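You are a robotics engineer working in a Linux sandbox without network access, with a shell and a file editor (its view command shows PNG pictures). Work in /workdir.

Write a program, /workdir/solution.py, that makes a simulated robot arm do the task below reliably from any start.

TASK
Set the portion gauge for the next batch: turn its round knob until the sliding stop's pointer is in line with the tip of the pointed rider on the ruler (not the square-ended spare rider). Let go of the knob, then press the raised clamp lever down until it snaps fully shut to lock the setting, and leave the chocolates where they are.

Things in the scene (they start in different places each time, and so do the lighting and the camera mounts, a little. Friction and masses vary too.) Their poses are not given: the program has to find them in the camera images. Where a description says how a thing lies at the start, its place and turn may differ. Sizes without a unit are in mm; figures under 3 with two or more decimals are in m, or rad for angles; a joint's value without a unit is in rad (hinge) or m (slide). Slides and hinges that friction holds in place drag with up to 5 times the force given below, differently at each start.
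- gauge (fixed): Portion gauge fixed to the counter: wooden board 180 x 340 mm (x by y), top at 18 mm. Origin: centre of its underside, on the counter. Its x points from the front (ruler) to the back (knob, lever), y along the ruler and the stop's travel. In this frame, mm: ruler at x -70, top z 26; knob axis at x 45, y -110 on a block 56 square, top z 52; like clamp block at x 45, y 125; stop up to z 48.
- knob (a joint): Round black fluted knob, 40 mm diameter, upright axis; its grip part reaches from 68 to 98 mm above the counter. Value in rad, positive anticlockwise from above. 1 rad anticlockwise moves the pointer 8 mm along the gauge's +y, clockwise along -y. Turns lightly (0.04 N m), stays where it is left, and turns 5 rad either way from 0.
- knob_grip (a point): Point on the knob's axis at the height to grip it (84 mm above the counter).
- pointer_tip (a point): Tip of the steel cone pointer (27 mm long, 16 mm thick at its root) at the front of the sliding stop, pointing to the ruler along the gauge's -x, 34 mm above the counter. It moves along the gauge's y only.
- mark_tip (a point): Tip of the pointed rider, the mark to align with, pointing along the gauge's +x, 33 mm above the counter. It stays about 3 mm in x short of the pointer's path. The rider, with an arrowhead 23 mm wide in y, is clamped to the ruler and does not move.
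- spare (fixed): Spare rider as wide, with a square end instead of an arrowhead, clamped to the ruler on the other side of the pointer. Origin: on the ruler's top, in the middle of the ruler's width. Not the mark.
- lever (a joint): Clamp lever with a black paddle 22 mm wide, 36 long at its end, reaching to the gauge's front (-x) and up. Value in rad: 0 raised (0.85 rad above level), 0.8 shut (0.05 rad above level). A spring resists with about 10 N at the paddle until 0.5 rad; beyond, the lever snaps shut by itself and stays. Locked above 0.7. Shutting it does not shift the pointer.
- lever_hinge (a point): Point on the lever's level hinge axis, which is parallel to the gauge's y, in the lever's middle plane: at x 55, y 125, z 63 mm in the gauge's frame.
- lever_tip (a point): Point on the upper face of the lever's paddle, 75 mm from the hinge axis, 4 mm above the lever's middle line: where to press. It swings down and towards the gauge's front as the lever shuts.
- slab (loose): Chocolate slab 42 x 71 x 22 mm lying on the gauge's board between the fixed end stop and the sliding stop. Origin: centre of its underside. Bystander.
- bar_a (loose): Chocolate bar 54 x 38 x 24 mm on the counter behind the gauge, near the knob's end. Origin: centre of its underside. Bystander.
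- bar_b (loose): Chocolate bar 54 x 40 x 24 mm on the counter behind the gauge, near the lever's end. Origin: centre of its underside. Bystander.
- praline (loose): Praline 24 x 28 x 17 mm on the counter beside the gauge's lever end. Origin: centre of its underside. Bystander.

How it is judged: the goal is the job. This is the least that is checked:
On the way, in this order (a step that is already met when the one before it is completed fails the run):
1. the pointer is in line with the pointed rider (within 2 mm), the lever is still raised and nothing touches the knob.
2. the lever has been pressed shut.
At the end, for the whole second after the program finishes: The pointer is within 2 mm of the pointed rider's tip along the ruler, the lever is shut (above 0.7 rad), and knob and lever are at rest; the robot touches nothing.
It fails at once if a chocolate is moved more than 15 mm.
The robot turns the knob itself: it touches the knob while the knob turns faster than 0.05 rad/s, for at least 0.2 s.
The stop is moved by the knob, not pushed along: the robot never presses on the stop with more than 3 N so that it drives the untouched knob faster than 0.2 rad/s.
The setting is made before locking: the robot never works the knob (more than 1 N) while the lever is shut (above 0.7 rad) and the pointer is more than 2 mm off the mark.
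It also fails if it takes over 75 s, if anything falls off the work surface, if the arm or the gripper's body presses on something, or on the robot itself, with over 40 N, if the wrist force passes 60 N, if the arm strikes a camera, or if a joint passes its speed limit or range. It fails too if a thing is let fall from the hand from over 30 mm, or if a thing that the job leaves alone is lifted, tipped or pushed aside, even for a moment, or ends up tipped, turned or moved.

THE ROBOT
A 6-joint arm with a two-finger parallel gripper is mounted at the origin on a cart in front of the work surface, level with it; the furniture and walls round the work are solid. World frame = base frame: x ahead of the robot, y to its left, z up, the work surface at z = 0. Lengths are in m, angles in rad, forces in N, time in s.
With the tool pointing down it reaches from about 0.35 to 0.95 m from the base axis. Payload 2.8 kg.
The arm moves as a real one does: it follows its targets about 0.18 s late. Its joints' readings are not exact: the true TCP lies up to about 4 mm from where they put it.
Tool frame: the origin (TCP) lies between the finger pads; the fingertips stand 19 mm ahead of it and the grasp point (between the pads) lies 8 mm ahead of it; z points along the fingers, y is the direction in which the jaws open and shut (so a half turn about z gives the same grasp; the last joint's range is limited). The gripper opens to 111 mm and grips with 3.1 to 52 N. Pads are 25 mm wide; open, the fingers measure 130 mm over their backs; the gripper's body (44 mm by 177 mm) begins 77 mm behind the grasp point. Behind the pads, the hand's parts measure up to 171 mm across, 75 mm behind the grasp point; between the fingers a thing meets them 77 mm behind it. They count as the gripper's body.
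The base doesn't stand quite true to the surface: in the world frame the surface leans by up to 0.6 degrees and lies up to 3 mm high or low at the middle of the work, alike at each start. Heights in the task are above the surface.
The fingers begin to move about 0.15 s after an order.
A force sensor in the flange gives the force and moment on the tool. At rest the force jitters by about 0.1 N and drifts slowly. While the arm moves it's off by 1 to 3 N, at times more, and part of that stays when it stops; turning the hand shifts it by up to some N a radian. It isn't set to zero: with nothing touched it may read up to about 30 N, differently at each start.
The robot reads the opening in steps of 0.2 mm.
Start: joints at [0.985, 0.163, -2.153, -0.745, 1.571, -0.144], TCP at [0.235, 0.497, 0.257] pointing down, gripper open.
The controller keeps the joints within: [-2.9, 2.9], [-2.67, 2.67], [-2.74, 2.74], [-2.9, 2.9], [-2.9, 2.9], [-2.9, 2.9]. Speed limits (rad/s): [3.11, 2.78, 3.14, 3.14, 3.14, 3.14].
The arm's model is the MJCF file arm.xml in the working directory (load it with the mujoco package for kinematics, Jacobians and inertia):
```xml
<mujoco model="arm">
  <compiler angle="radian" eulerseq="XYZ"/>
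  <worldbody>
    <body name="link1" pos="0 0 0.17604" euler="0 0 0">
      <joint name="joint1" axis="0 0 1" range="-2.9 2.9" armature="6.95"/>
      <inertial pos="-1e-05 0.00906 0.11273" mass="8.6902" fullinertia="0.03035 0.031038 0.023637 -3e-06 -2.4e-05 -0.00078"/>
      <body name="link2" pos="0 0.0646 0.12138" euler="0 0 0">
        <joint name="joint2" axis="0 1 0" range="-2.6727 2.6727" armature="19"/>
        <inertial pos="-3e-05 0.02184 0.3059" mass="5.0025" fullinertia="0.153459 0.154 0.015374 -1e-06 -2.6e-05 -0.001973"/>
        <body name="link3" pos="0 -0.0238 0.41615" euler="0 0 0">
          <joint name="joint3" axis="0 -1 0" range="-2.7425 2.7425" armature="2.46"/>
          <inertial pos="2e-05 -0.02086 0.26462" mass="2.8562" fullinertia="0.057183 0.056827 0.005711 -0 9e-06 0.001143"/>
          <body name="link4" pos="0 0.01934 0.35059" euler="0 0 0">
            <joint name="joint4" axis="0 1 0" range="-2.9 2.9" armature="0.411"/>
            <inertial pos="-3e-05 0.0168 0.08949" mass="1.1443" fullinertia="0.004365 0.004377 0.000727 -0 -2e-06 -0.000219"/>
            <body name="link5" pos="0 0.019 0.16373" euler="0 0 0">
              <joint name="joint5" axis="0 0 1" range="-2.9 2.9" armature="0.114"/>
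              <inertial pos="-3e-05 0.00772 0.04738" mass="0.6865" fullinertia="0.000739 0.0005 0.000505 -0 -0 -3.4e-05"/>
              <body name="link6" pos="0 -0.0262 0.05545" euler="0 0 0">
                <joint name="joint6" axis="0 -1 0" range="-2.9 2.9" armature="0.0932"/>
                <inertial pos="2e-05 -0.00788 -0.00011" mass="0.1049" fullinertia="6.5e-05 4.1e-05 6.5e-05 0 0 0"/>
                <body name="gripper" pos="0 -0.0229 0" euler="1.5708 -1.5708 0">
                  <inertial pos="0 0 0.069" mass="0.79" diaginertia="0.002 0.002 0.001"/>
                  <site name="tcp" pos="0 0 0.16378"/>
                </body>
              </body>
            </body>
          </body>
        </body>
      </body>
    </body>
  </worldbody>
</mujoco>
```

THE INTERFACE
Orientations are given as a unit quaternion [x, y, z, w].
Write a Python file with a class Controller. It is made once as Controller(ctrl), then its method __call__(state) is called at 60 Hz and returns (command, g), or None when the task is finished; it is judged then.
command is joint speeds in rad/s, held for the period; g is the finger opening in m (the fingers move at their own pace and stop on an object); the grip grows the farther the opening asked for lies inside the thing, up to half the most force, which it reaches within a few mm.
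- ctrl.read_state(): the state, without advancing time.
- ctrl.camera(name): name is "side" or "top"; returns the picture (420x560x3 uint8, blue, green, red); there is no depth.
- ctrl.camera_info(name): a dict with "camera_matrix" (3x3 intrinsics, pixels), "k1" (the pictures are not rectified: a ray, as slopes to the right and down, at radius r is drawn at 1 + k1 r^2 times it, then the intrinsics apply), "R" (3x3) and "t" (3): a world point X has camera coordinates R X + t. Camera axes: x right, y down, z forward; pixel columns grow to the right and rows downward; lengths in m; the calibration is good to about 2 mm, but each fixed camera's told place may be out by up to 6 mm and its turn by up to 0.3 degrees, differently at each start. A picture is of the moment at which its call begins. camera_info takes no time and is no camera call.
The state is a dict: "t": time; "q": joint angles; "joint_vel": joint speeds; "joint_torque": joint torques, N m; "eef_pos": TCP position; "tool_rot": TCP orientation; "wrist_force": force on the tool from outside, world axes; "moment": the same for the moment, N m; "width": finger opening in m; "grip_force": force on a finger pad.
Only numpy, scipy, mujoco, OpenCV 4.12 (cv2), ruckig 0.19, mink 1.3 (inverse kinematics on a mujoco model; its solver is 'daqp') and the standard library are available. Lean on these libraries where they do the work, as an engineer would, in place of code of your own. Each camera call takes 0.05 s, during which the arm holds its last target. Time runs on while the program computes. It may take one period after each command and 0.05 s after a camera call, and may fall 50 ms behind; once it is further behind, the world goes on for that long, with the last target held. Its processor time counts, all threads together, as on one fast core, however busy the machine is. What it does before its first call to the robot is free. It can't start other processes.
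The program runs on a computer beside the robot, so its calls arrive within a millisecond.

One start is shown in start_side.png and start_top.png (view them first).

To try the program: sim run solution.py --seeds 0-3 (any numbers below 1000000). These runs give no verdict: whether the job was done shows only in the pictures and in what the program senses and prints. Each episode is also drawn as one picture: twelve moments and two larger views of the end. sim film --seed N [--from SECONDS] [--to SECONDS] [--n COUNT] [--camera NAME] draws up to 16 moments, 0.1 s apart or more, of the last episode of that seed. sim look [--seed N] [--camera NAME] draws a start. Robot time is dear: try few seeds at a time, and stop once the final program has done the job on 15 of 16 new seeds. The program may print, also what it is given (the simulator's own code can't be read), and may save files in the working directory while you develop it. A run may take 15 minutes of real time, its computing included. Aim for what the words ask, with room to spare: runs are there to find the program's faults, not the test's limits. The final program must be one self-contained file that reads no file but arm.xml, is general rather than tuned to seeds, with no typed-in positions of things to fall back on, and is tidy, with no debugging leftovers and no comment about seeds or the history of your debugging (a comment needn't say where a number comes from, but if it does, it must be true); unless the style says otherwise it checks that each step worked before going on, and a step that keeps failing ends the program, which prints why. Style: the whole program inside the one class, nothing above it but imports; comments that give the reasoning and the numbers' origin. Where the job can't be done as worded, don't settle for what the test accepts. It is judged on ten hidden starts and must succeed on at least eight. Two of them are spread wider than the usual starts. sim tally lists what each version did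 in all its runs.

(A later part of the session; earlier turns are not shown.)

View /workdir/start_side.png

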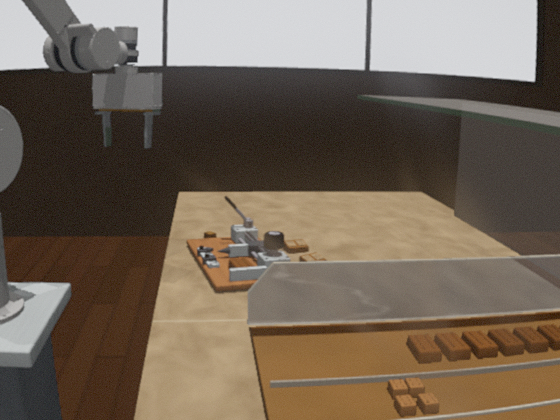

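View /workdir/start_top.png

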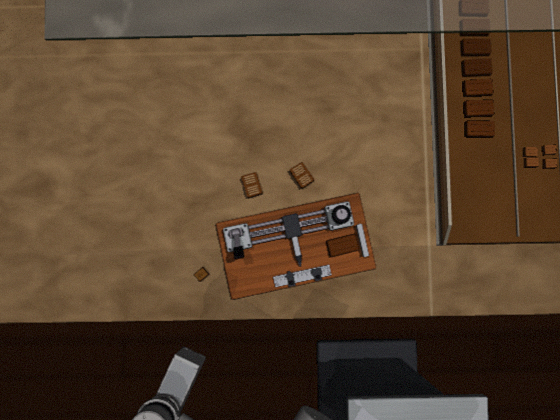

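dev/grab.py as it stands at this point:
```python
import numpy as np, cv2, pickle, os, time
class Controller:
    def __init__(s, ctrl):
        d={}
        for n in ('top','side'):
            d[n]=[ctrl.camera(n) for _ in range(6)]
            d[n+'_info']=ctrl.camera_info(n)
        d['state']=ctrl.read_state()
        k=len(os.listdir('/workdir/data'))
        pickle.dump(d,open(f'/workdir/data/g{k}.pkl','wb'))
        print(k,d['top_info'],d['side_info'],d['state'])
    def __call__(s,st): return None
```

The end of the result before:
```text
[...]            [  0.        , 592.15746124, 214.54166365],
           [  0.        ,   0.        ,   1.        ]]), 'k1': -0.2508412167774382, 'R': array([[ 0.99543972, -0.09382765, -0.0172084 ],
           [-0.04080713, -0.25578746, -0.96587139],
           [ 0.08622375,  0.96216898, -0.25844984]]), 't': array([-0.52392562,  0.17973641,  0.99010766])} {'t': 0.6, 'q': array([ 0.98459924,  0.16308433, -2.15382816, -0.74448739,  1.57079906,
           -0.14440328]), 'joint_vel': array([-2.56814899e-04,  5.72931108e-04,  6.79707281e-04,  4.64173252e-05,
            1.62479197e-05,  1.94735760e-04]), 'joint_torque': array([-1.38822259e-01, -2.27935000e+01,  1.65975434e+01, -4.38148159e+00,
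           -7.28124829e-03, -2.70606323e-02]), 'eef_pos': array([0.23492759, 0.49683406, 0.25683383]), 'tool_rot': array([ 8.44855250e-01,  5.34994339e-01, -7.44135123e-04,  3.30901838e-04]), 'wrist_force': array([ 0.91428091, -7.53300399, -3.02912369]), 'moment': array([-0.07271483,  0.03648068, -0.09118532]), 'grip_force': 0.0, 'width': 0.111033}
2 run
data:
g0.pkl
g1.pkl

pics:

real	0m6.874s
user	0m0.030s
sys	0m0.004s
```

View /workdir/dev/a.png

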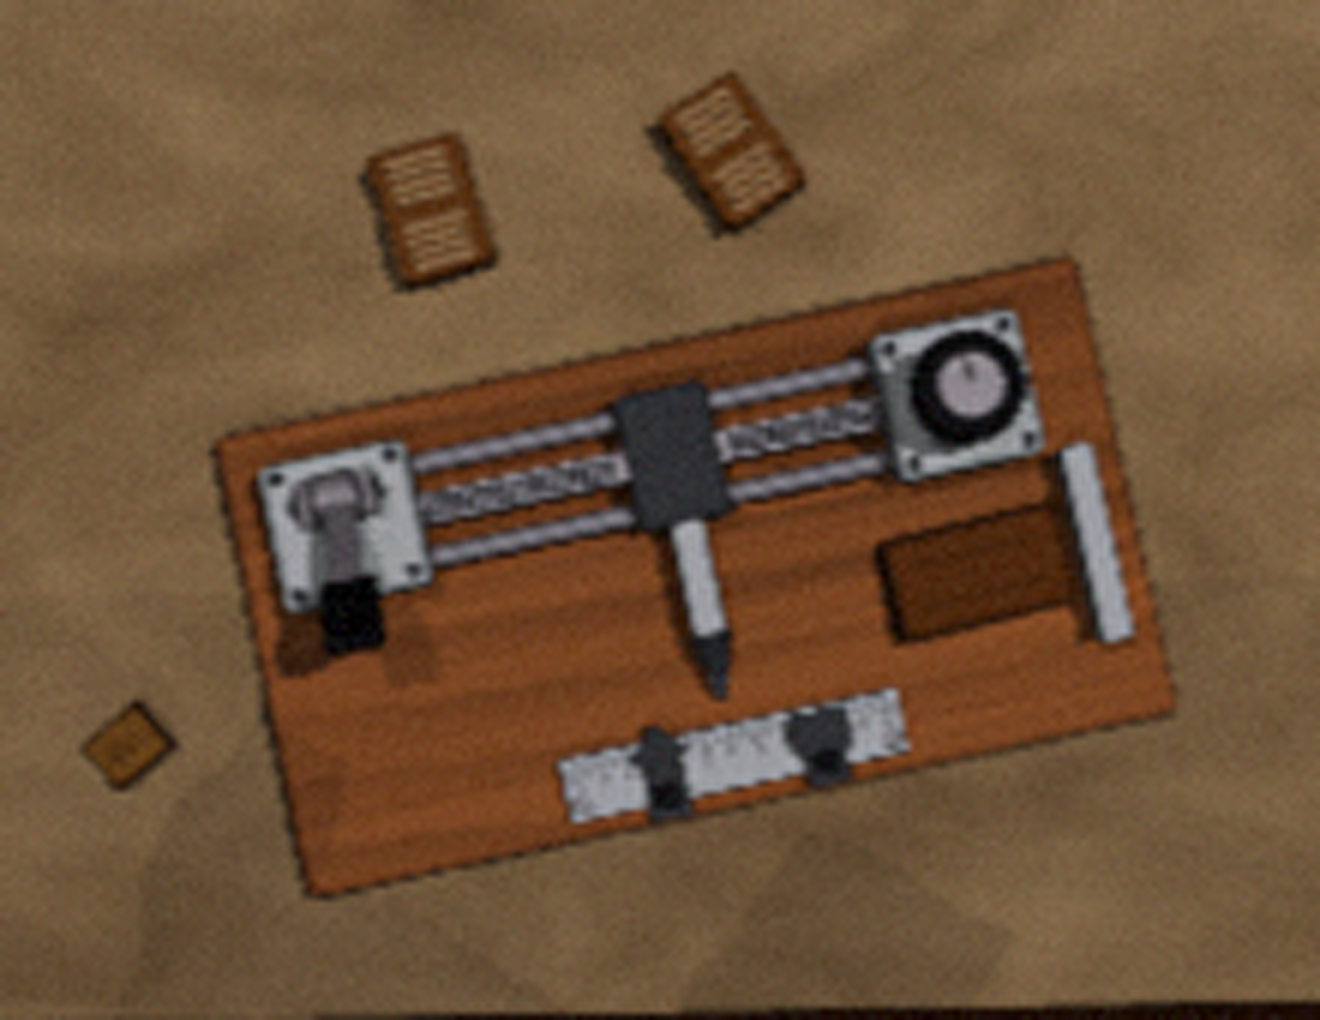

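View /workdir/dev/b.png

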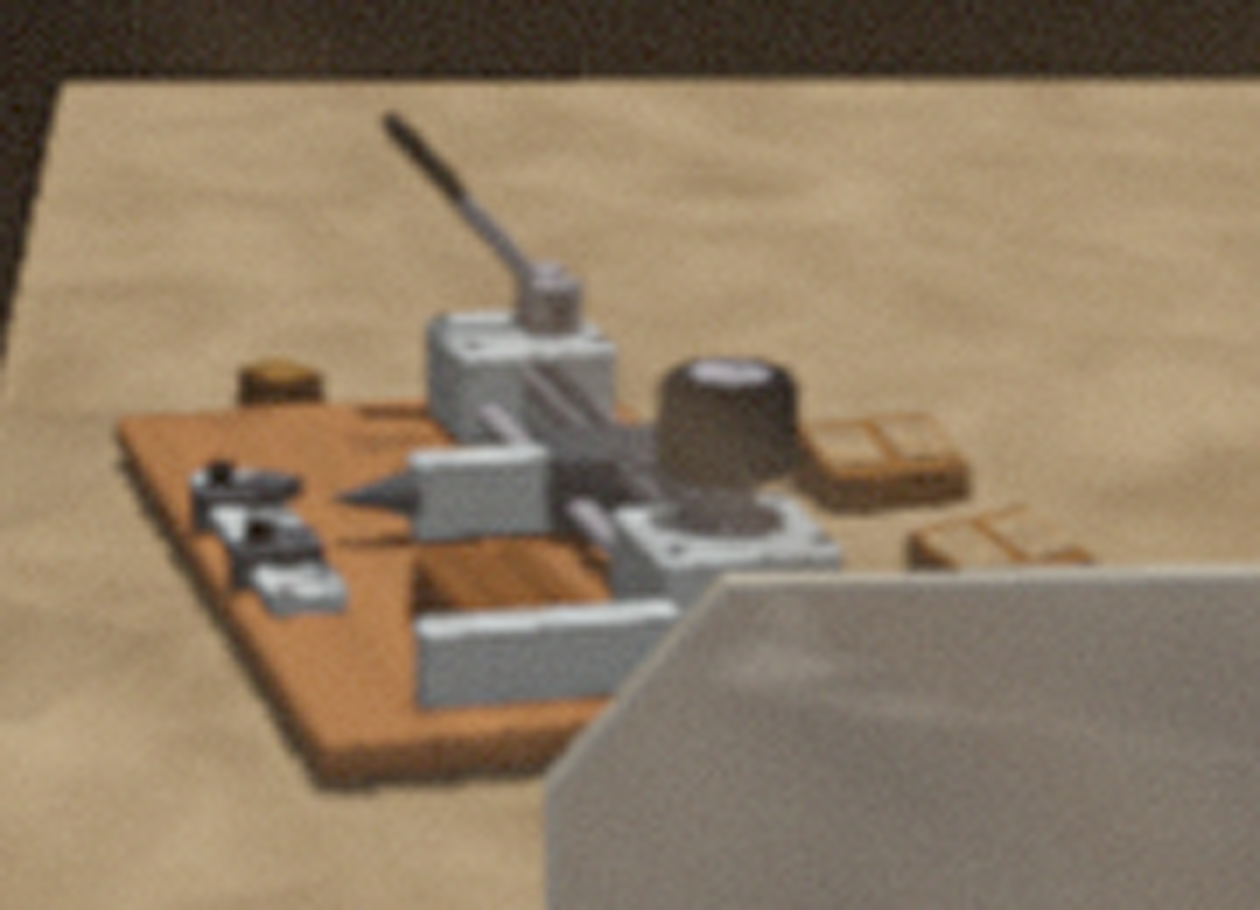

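```bash
cd /workdir; sed -i "s/print(k,.*/print(k)/; s/k=len(os.listdir('\/workdir\/data'))/k=int(abs(d['top_info']['t'][0])*1e7)/" dev/grab.py; sim run dev/grab.py --seeds 2-13 | grep -A0 -E "^seed|^    [0-9]" | paste - - > dev/map.txt; cat dev/map.txt; while read a s r x y k; do mv data/g$k.pkl data/g${s%:}.pkl; done < dev/map.txt; ls data
python -c "
import cv2,pickle,numpy as np
ims=[np.mean(pickle.load(open(f'data/g{i}.pkl','rb'))['top'],0).astype('uint8') for i in range(12)]
cv2.imwrite('dev/a.png',np.vstack([np.hstack(ims[i:i+3]) for i in range(0,12,3)]))
ims=[np.mean(pickle.load(open(f'data/g{i}.pkl','rb'))['side'],0).astype('uint8') for i in range(12)]
cv2.imwrite('dev/b.png',np.vstack([np.hstack(ims[i:i+3]) for i in range(0,12,3)]))
"
```

View /workdir/dev/a.png

View /workdir/dev/b.png

```text
seed 2: ran (1.9 s)	--
    3374736	seed 3: ran (1.9 s)
--	    3270766
seed 4: ran (1.9 s)	--
    3295591	seed 5: ran (1.9 s)
--	    3284398
seed 6: ran (1.9 s)	--
    2973183	seed 7: ran (1.9 s)
--	    3035161
seed 8: ran (1.9 s)	--
    3249884	seed 9: ran (1.9 s)
--	    3316640
seed 10: ran (1.9 s)	--
    3152456	seed 11: ran (1.9 s)
--	    3167896
seed 12: ran (1.9 s)	--
    3009485	seed 13: ran (1.9 s)
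--	    3396738
g0.pkl
g1.pkl
g2973183.pkl
g3009485.pkl
g3035161.pkl
g3152456.pkl
g3167896.pkl
g3249884.pkl
g3270766.pkl
g3284398.pkl
g3295591.pkl
g3316640.pkl
g3374736.pkl
g3396738.pkl
mv: cannot stat 'data/g--.pkl': No such file or directory
mv: cannot stat 'data/gs).pkl': No such file or directory
mv: cannot stat 'data/g.pkl': No such file or directory
mv: cannot stat 'data/g--.pkl': No such file or directory
mv: cannot stat 'data/gs).pkl': No such file or directory
mv: cannot stat 'data/g.pkl': No such file or directory
mv: cannot stat 'data/g--.pkl': No such file or directory
mv: cannot stat 'data/gs).pkl': No such file or directory
mv: cannot stat 'data/g.pkl': No such file or directory
mv: cannot stat 'data/g--.pkl': No such file or directory
mv: cannot stat 'data/gs).pkl': No such file or directory
mv: cannot stat 'data/g.pkl': No such file or directory
mv: cannot stat 'data/g--.pkl': No such file or directory
mv: cannot stat 'data/gs).pkl': No such file or directory
mv: cannot stat 'data/g.pkl': No such file or directory
mv: cannot stat 'data/g--.pkl': No such file or directory
mv: cannot stat 'data/gs).pkl': No such file or directory
mv: cannot stat 'data/g.pkl': No such file or directory
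Traceback (most recent call last):
  File "<string>", line 3, in <module>
    ims=[np.mean(pickle.load(open(f'data/g{i}.pkl','rb'))['top'],0).astype('uint8') for i in range(12)]
                             ~~~~^^^^^^^^^^^^^^^^^^^^^^^
FileNotFoundError: [Errno 2] No such file or directory: 'data/g2.pkl'
```

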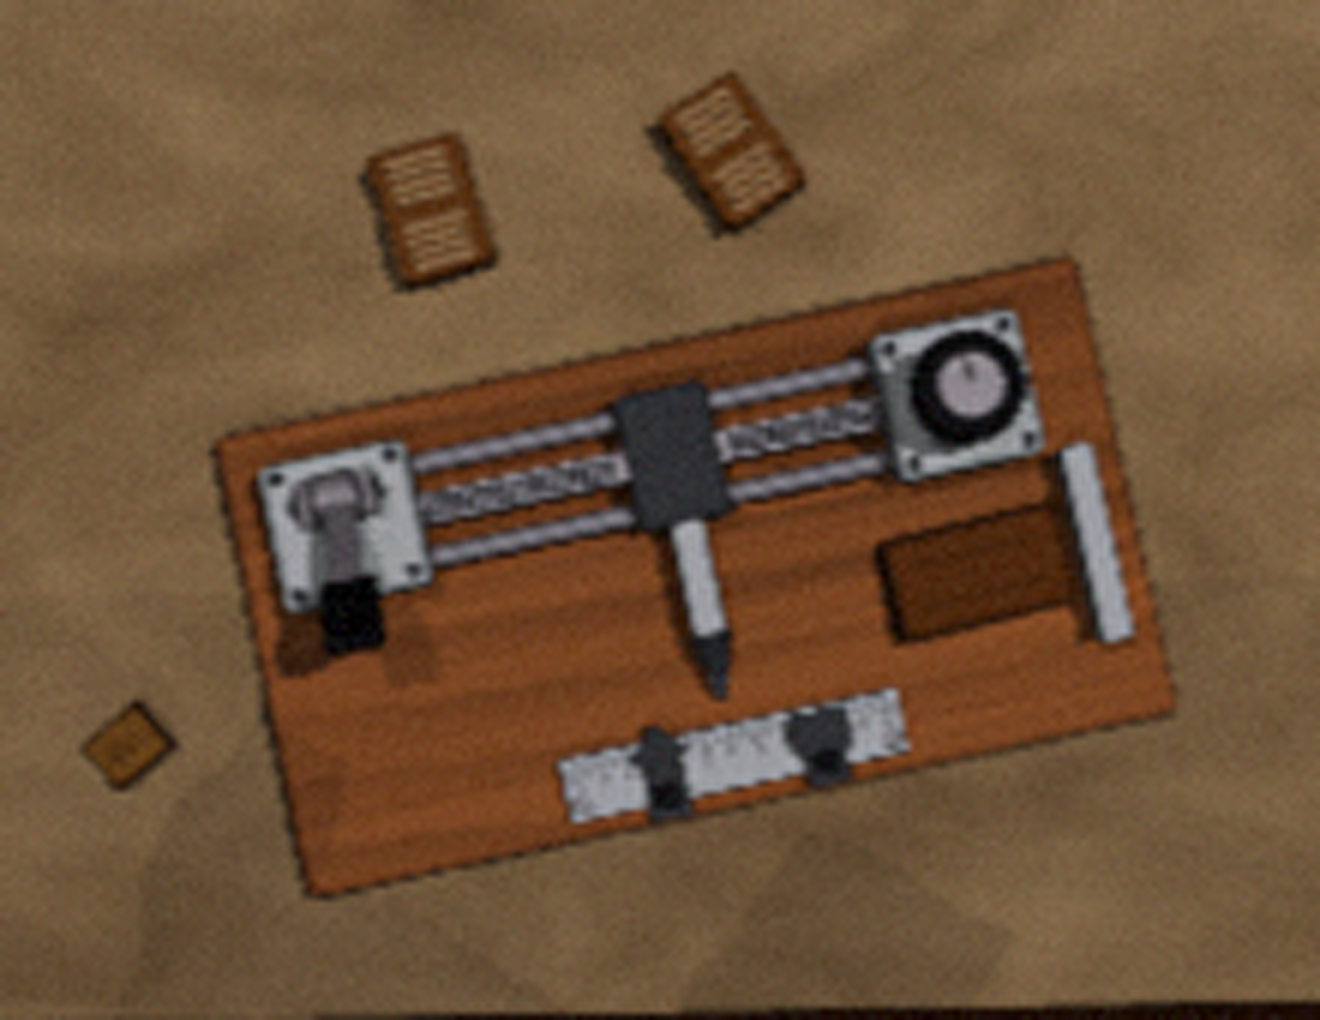

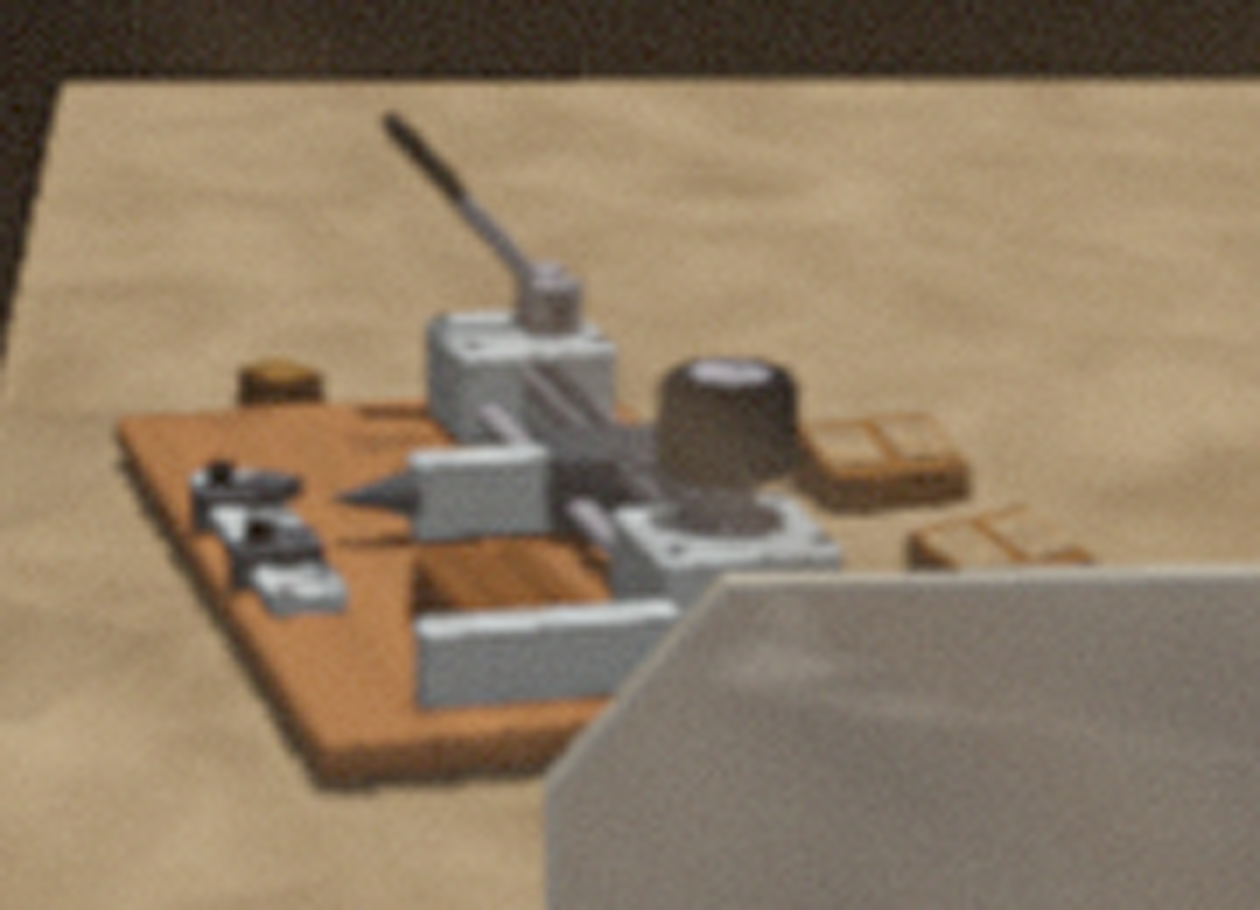

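```bash
cd /workdir; i=2; for k in $(grep -oE "[0-9]{7}" dev/map.txt); do mv data/g$k.pkl data/g$i.pkl; i=$((i+1)); done; ls data
python -c "
import cv2,pickle,numpy as np
ims=[np.mean(pickle.load(open(f'data/g{i}.pkl','rb'))['top'],0).astype('uint8') for i in range(12)]
cv2.imwrite('dev/a.png',np.vstack([np.hstack(ims[i:i+3]) for i in range(0,12,3)]))
ims=[np.mean(pickle.load(open(f'data/g{i}.pkl','rb'))['side'],0).astype('uint8') for i in range(12)]
cv2.imwrite('dev/b.png',np.vstack([np.hstack(ims[i:i+3]) for i in range(0,12,3)]))
for i in range(14):
  d=pickle.load(open(f'data/g{i}.pkl','rb'))
  print([(-d[n]['R'].T@d[n]['t']).round(3) for n in ('top_info','side_info')], np.std(np.array(d['top'],float),0,ddof=1).mean())
"
```

View /workdir/dev/a.png

View /workdir/dev/b.png

```text
g0.pkl
g1.pkl
g10.pkl
g11.pkl
g12.pkl
g13.pkl
g2.pkl
g3.pkl
g4.pkl
g5.pkl
g6.pkl
g7.pkl
g8.pkl
g9.pkl
[array([0.481, 0.337, 1.41 ]), array([ 0.426, -0.961,  0.397])] 3.166225647347175
[array([0.481, 0.327, 1.405]), array([ 0.444, -0.956,  0.42 ])] 3.1812214990465444
[array([0.467, 0.319, 1.434]), array([ 0.449, -0.961,  0.416])] 3.177961800332547
[array([0.483, 0.319, 1.429]), array([ 0.425, -0.963,  0.412])] 3.178962816815637
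[array([0.483, 0.325, 1.402]), array([ 0.433, -0.955,  0.421])] 3.211338266382486
[array([0.458, 0.325, 1.432]), array([ 0.454, -0.966,  0.406])] 3.2436692140396173
[array([0.465, 0.306, 1.433]), array([ 0.429, -0.966,  0.422])] 3.225643474590154
[array([0.482, 0.335, 1.402]), array([ 0.428, -0.98 ,  0.392])] 3.2319649426226777
[array([0.456, 0.331, 1.424]), array([ 0.454, -0.953,  0.414])] 3.2113349953813355
[array([0.455, 0.32 , 1.429]), array([ 0.445, -0.981,  0.404])] 3.1967388576456273
[array([0.47 , 0.321, 1.436]), array([ 0.44 , -0.941,  0.397])] 3.097370940331612
[array([0.458, 0.323, 1.404]), array([ 0.431, -0.964,  0.402])] 3.2052311798055877
[array([0.462, 0.317, 1.435]), array([ 0.449, -0.972,  0.417])] 3.1819970265093
[array([0.481, 0.311, 1.412]), array([ 0.453, -0.979,  0.402])] 3.149621694062647
```

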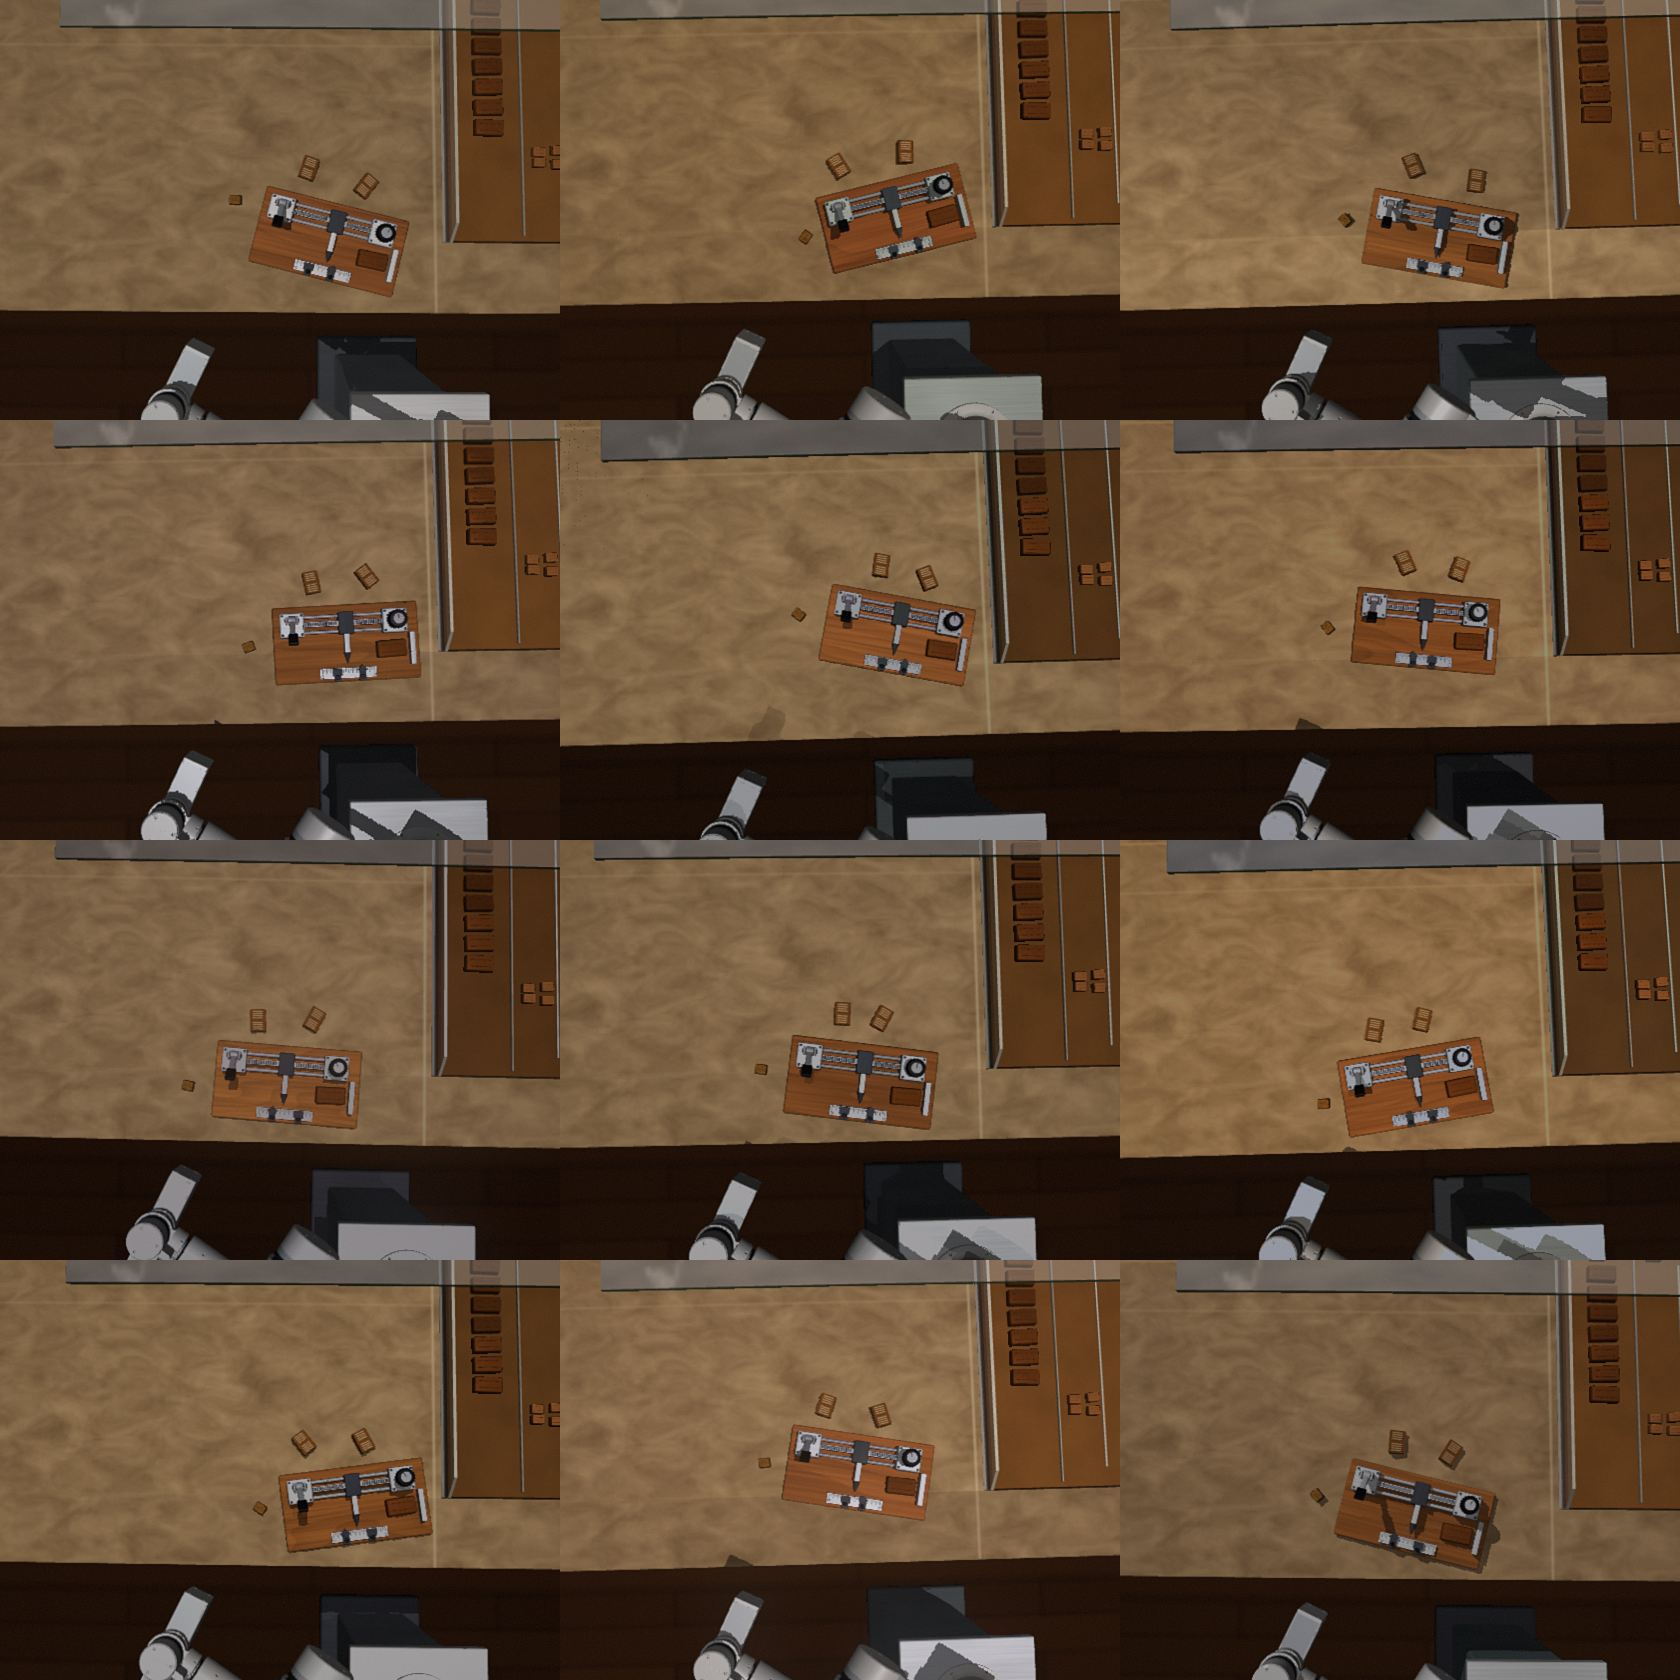

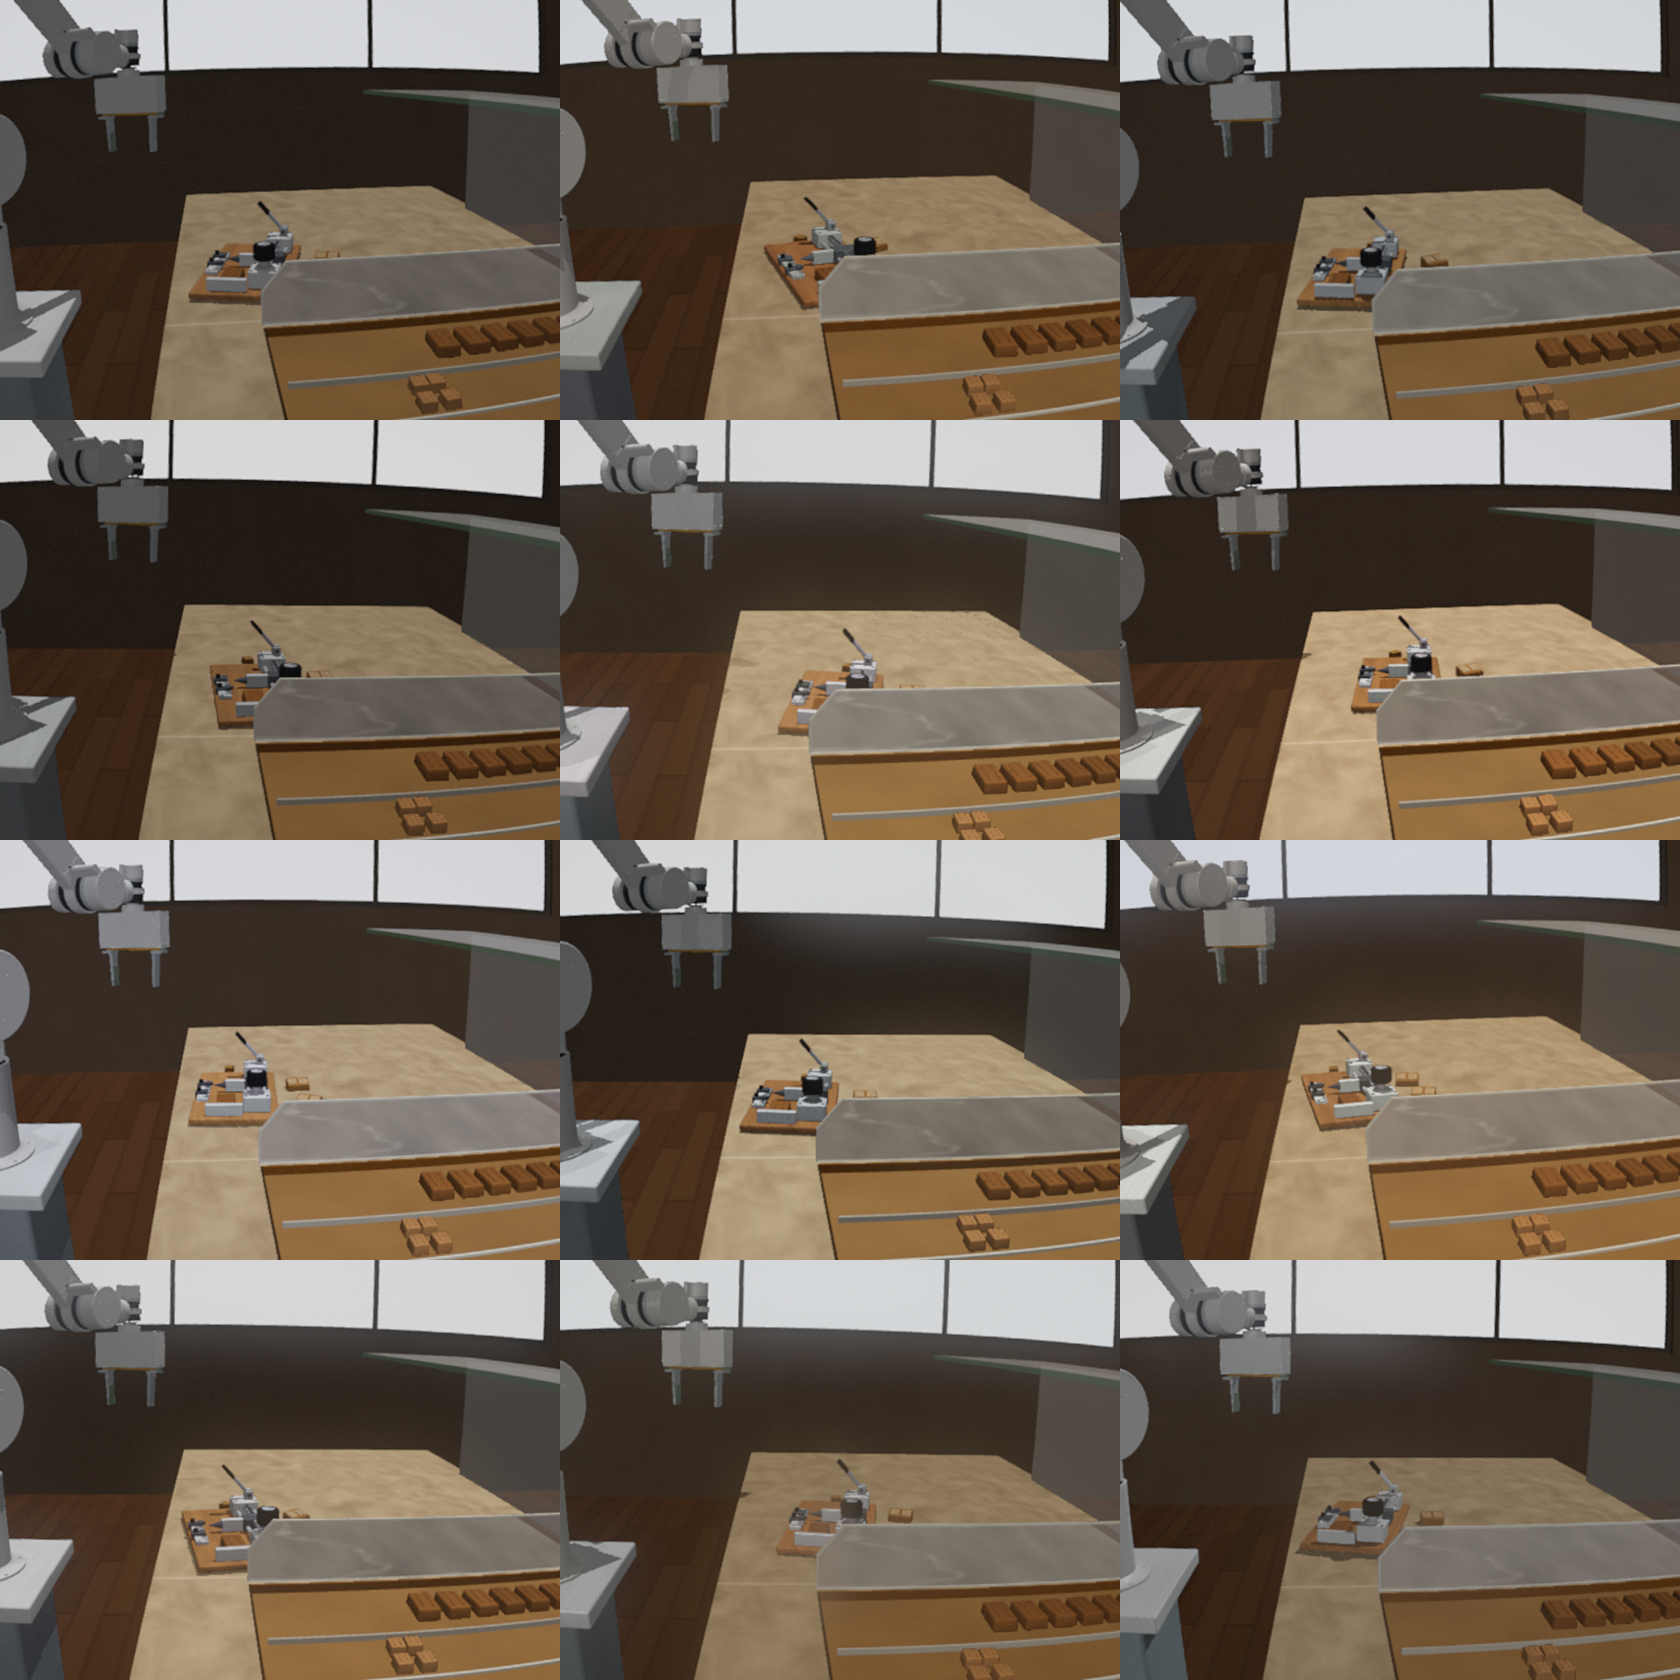

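```bash
cd /workdir; cat > dev/v.py <<'E'
import cv2,pickle,numpy as np
def load(i):
    d=pickle.load(open(f'/workdir/data/g{i}.pkl','rb')); return np.mean(d['top'],0).astype('f4'),d['top_info'],d
def proj(c,P):
    X=P@c['R'].T+c['t']; s=X[...,:2]/X[...,2:]; s=s*(1+c['k1']*(s**2).sum(-1,keepdims=True))
    K=c['camera_matrix']; return s*[K[0,0],K[1,1]]+K[:2,2]
def rect(im,c,pose,xs,ys,z):
    X,Y=np.meshgrid(xs,ys,indexing='ij'); cs,sn=np.cos(pose[2]),np.sin(pose[2])
    P=np.stack([pose[0]+cs*X-sn*Y,pose[1]+sn*X+cs*Y,z+0*X],-1); uv=proj(c,P).astype('f4')
    return cv2.remap(im,uv[...,0],uv[...,1],cv2.INTER_CUBIC)
def coarse(im,c):
    xs=np.arange(.25,.9,.002); ys=np.arange(-.3,.7,.002)
    r=rect(im,c,(0,0,0),xs,ys,.018)
    m=((r[...,2]>1.55*r[...,1])&(r[...,2]>60)).astype('u1')
    m=cv2.morphologyEx(m,cv2.MORPH_CLOSE,np.ones((5,5)))
    for k in cv2.findContours(m,cv2.RETR_EXTERNAL,cv2.CHAIN_APPROX_NONE)[0]:
        (u,v),(w,h),a=cv2.minAreaRect(k)
        if abs(max(w,h)*2-340)<20 and abs(min(w,h)*2-180)<20:
            if w<h:a-=90
            a=(a+90)%180-90
            return np.array([xs[0]+v*.002,ys[0]+u*.002,-np.radians(a)]),(w*2,h*2)
if __name__=='__main__':
    out=[];o2=[]
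    for i in range(14):
        im,c,d=load(i); p,s=coarse(im,c); print(i,p.round(4),np.round(s,1))
        out.append(rect(im,c,p,np.arange(.1,-.1,-.0005),np.arange(.18,-.18,-.0005),.052))
        o2.append(rect(im,c,p,np.arange(.03,-.1,-.00025),np.arange(.07,-.07,-.00025),.034))
    cv2.imwrite('dev/a.png',np.vstack([np.hstack(out[i:i+2]) for i in range(0,6,2)])*1.4)
    cv2.imwrite('dev/b.png',np.vstack([np.hstack(o2[i:i+3]) for i in range(0,12,3)])*1.4)
E
python dev/v.py
```

View /workdir/dev/a.png

View /workdir/dev/b.png

```text
0 [ 0.5015  0.2119 -0.245 ] [338.1 178.5]
1 [0.5172 0.179  0.2238] [178.5 338.5]
2 [ 0.4888  0.222  -0.2043] [339.4 178.7]
3 [0.5201 0.1575 0.0425] [178.3 338.4]
4 [ 0.5617  0.1709 -0.2154] [336.4 177.9]
5 [ 0.5596  0.2482 -0.1107] [337.3 178. ]
6 [ 0.4715  0.2842 -0.0595] [337.8 178.6]
7 [ 0.4734  0.2396 -0.1346] [337.5 178.3]
8 [0.4794 0.2675 0.1419] [179.  339.1]
9 [0.4854 0.153  0.1355] [178.5 338.5]
10 [ 0.5474  0.2478 -0.1757] [337.7 178.4]
11 [ 0.4753  0.2798 -0.2355] [337.7 178.3]
12 [ 0.568   0.165  -0.1651] [337.3 177.9]
13 [ 0.4631  0.3266 -0.122 ] [337.2 178.9]
[ WARN:0@0.829] global loadsave.cpp:1063 imwrite_ Unsupported depth image for selected encoder is fallbacked to CV_8U.
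```

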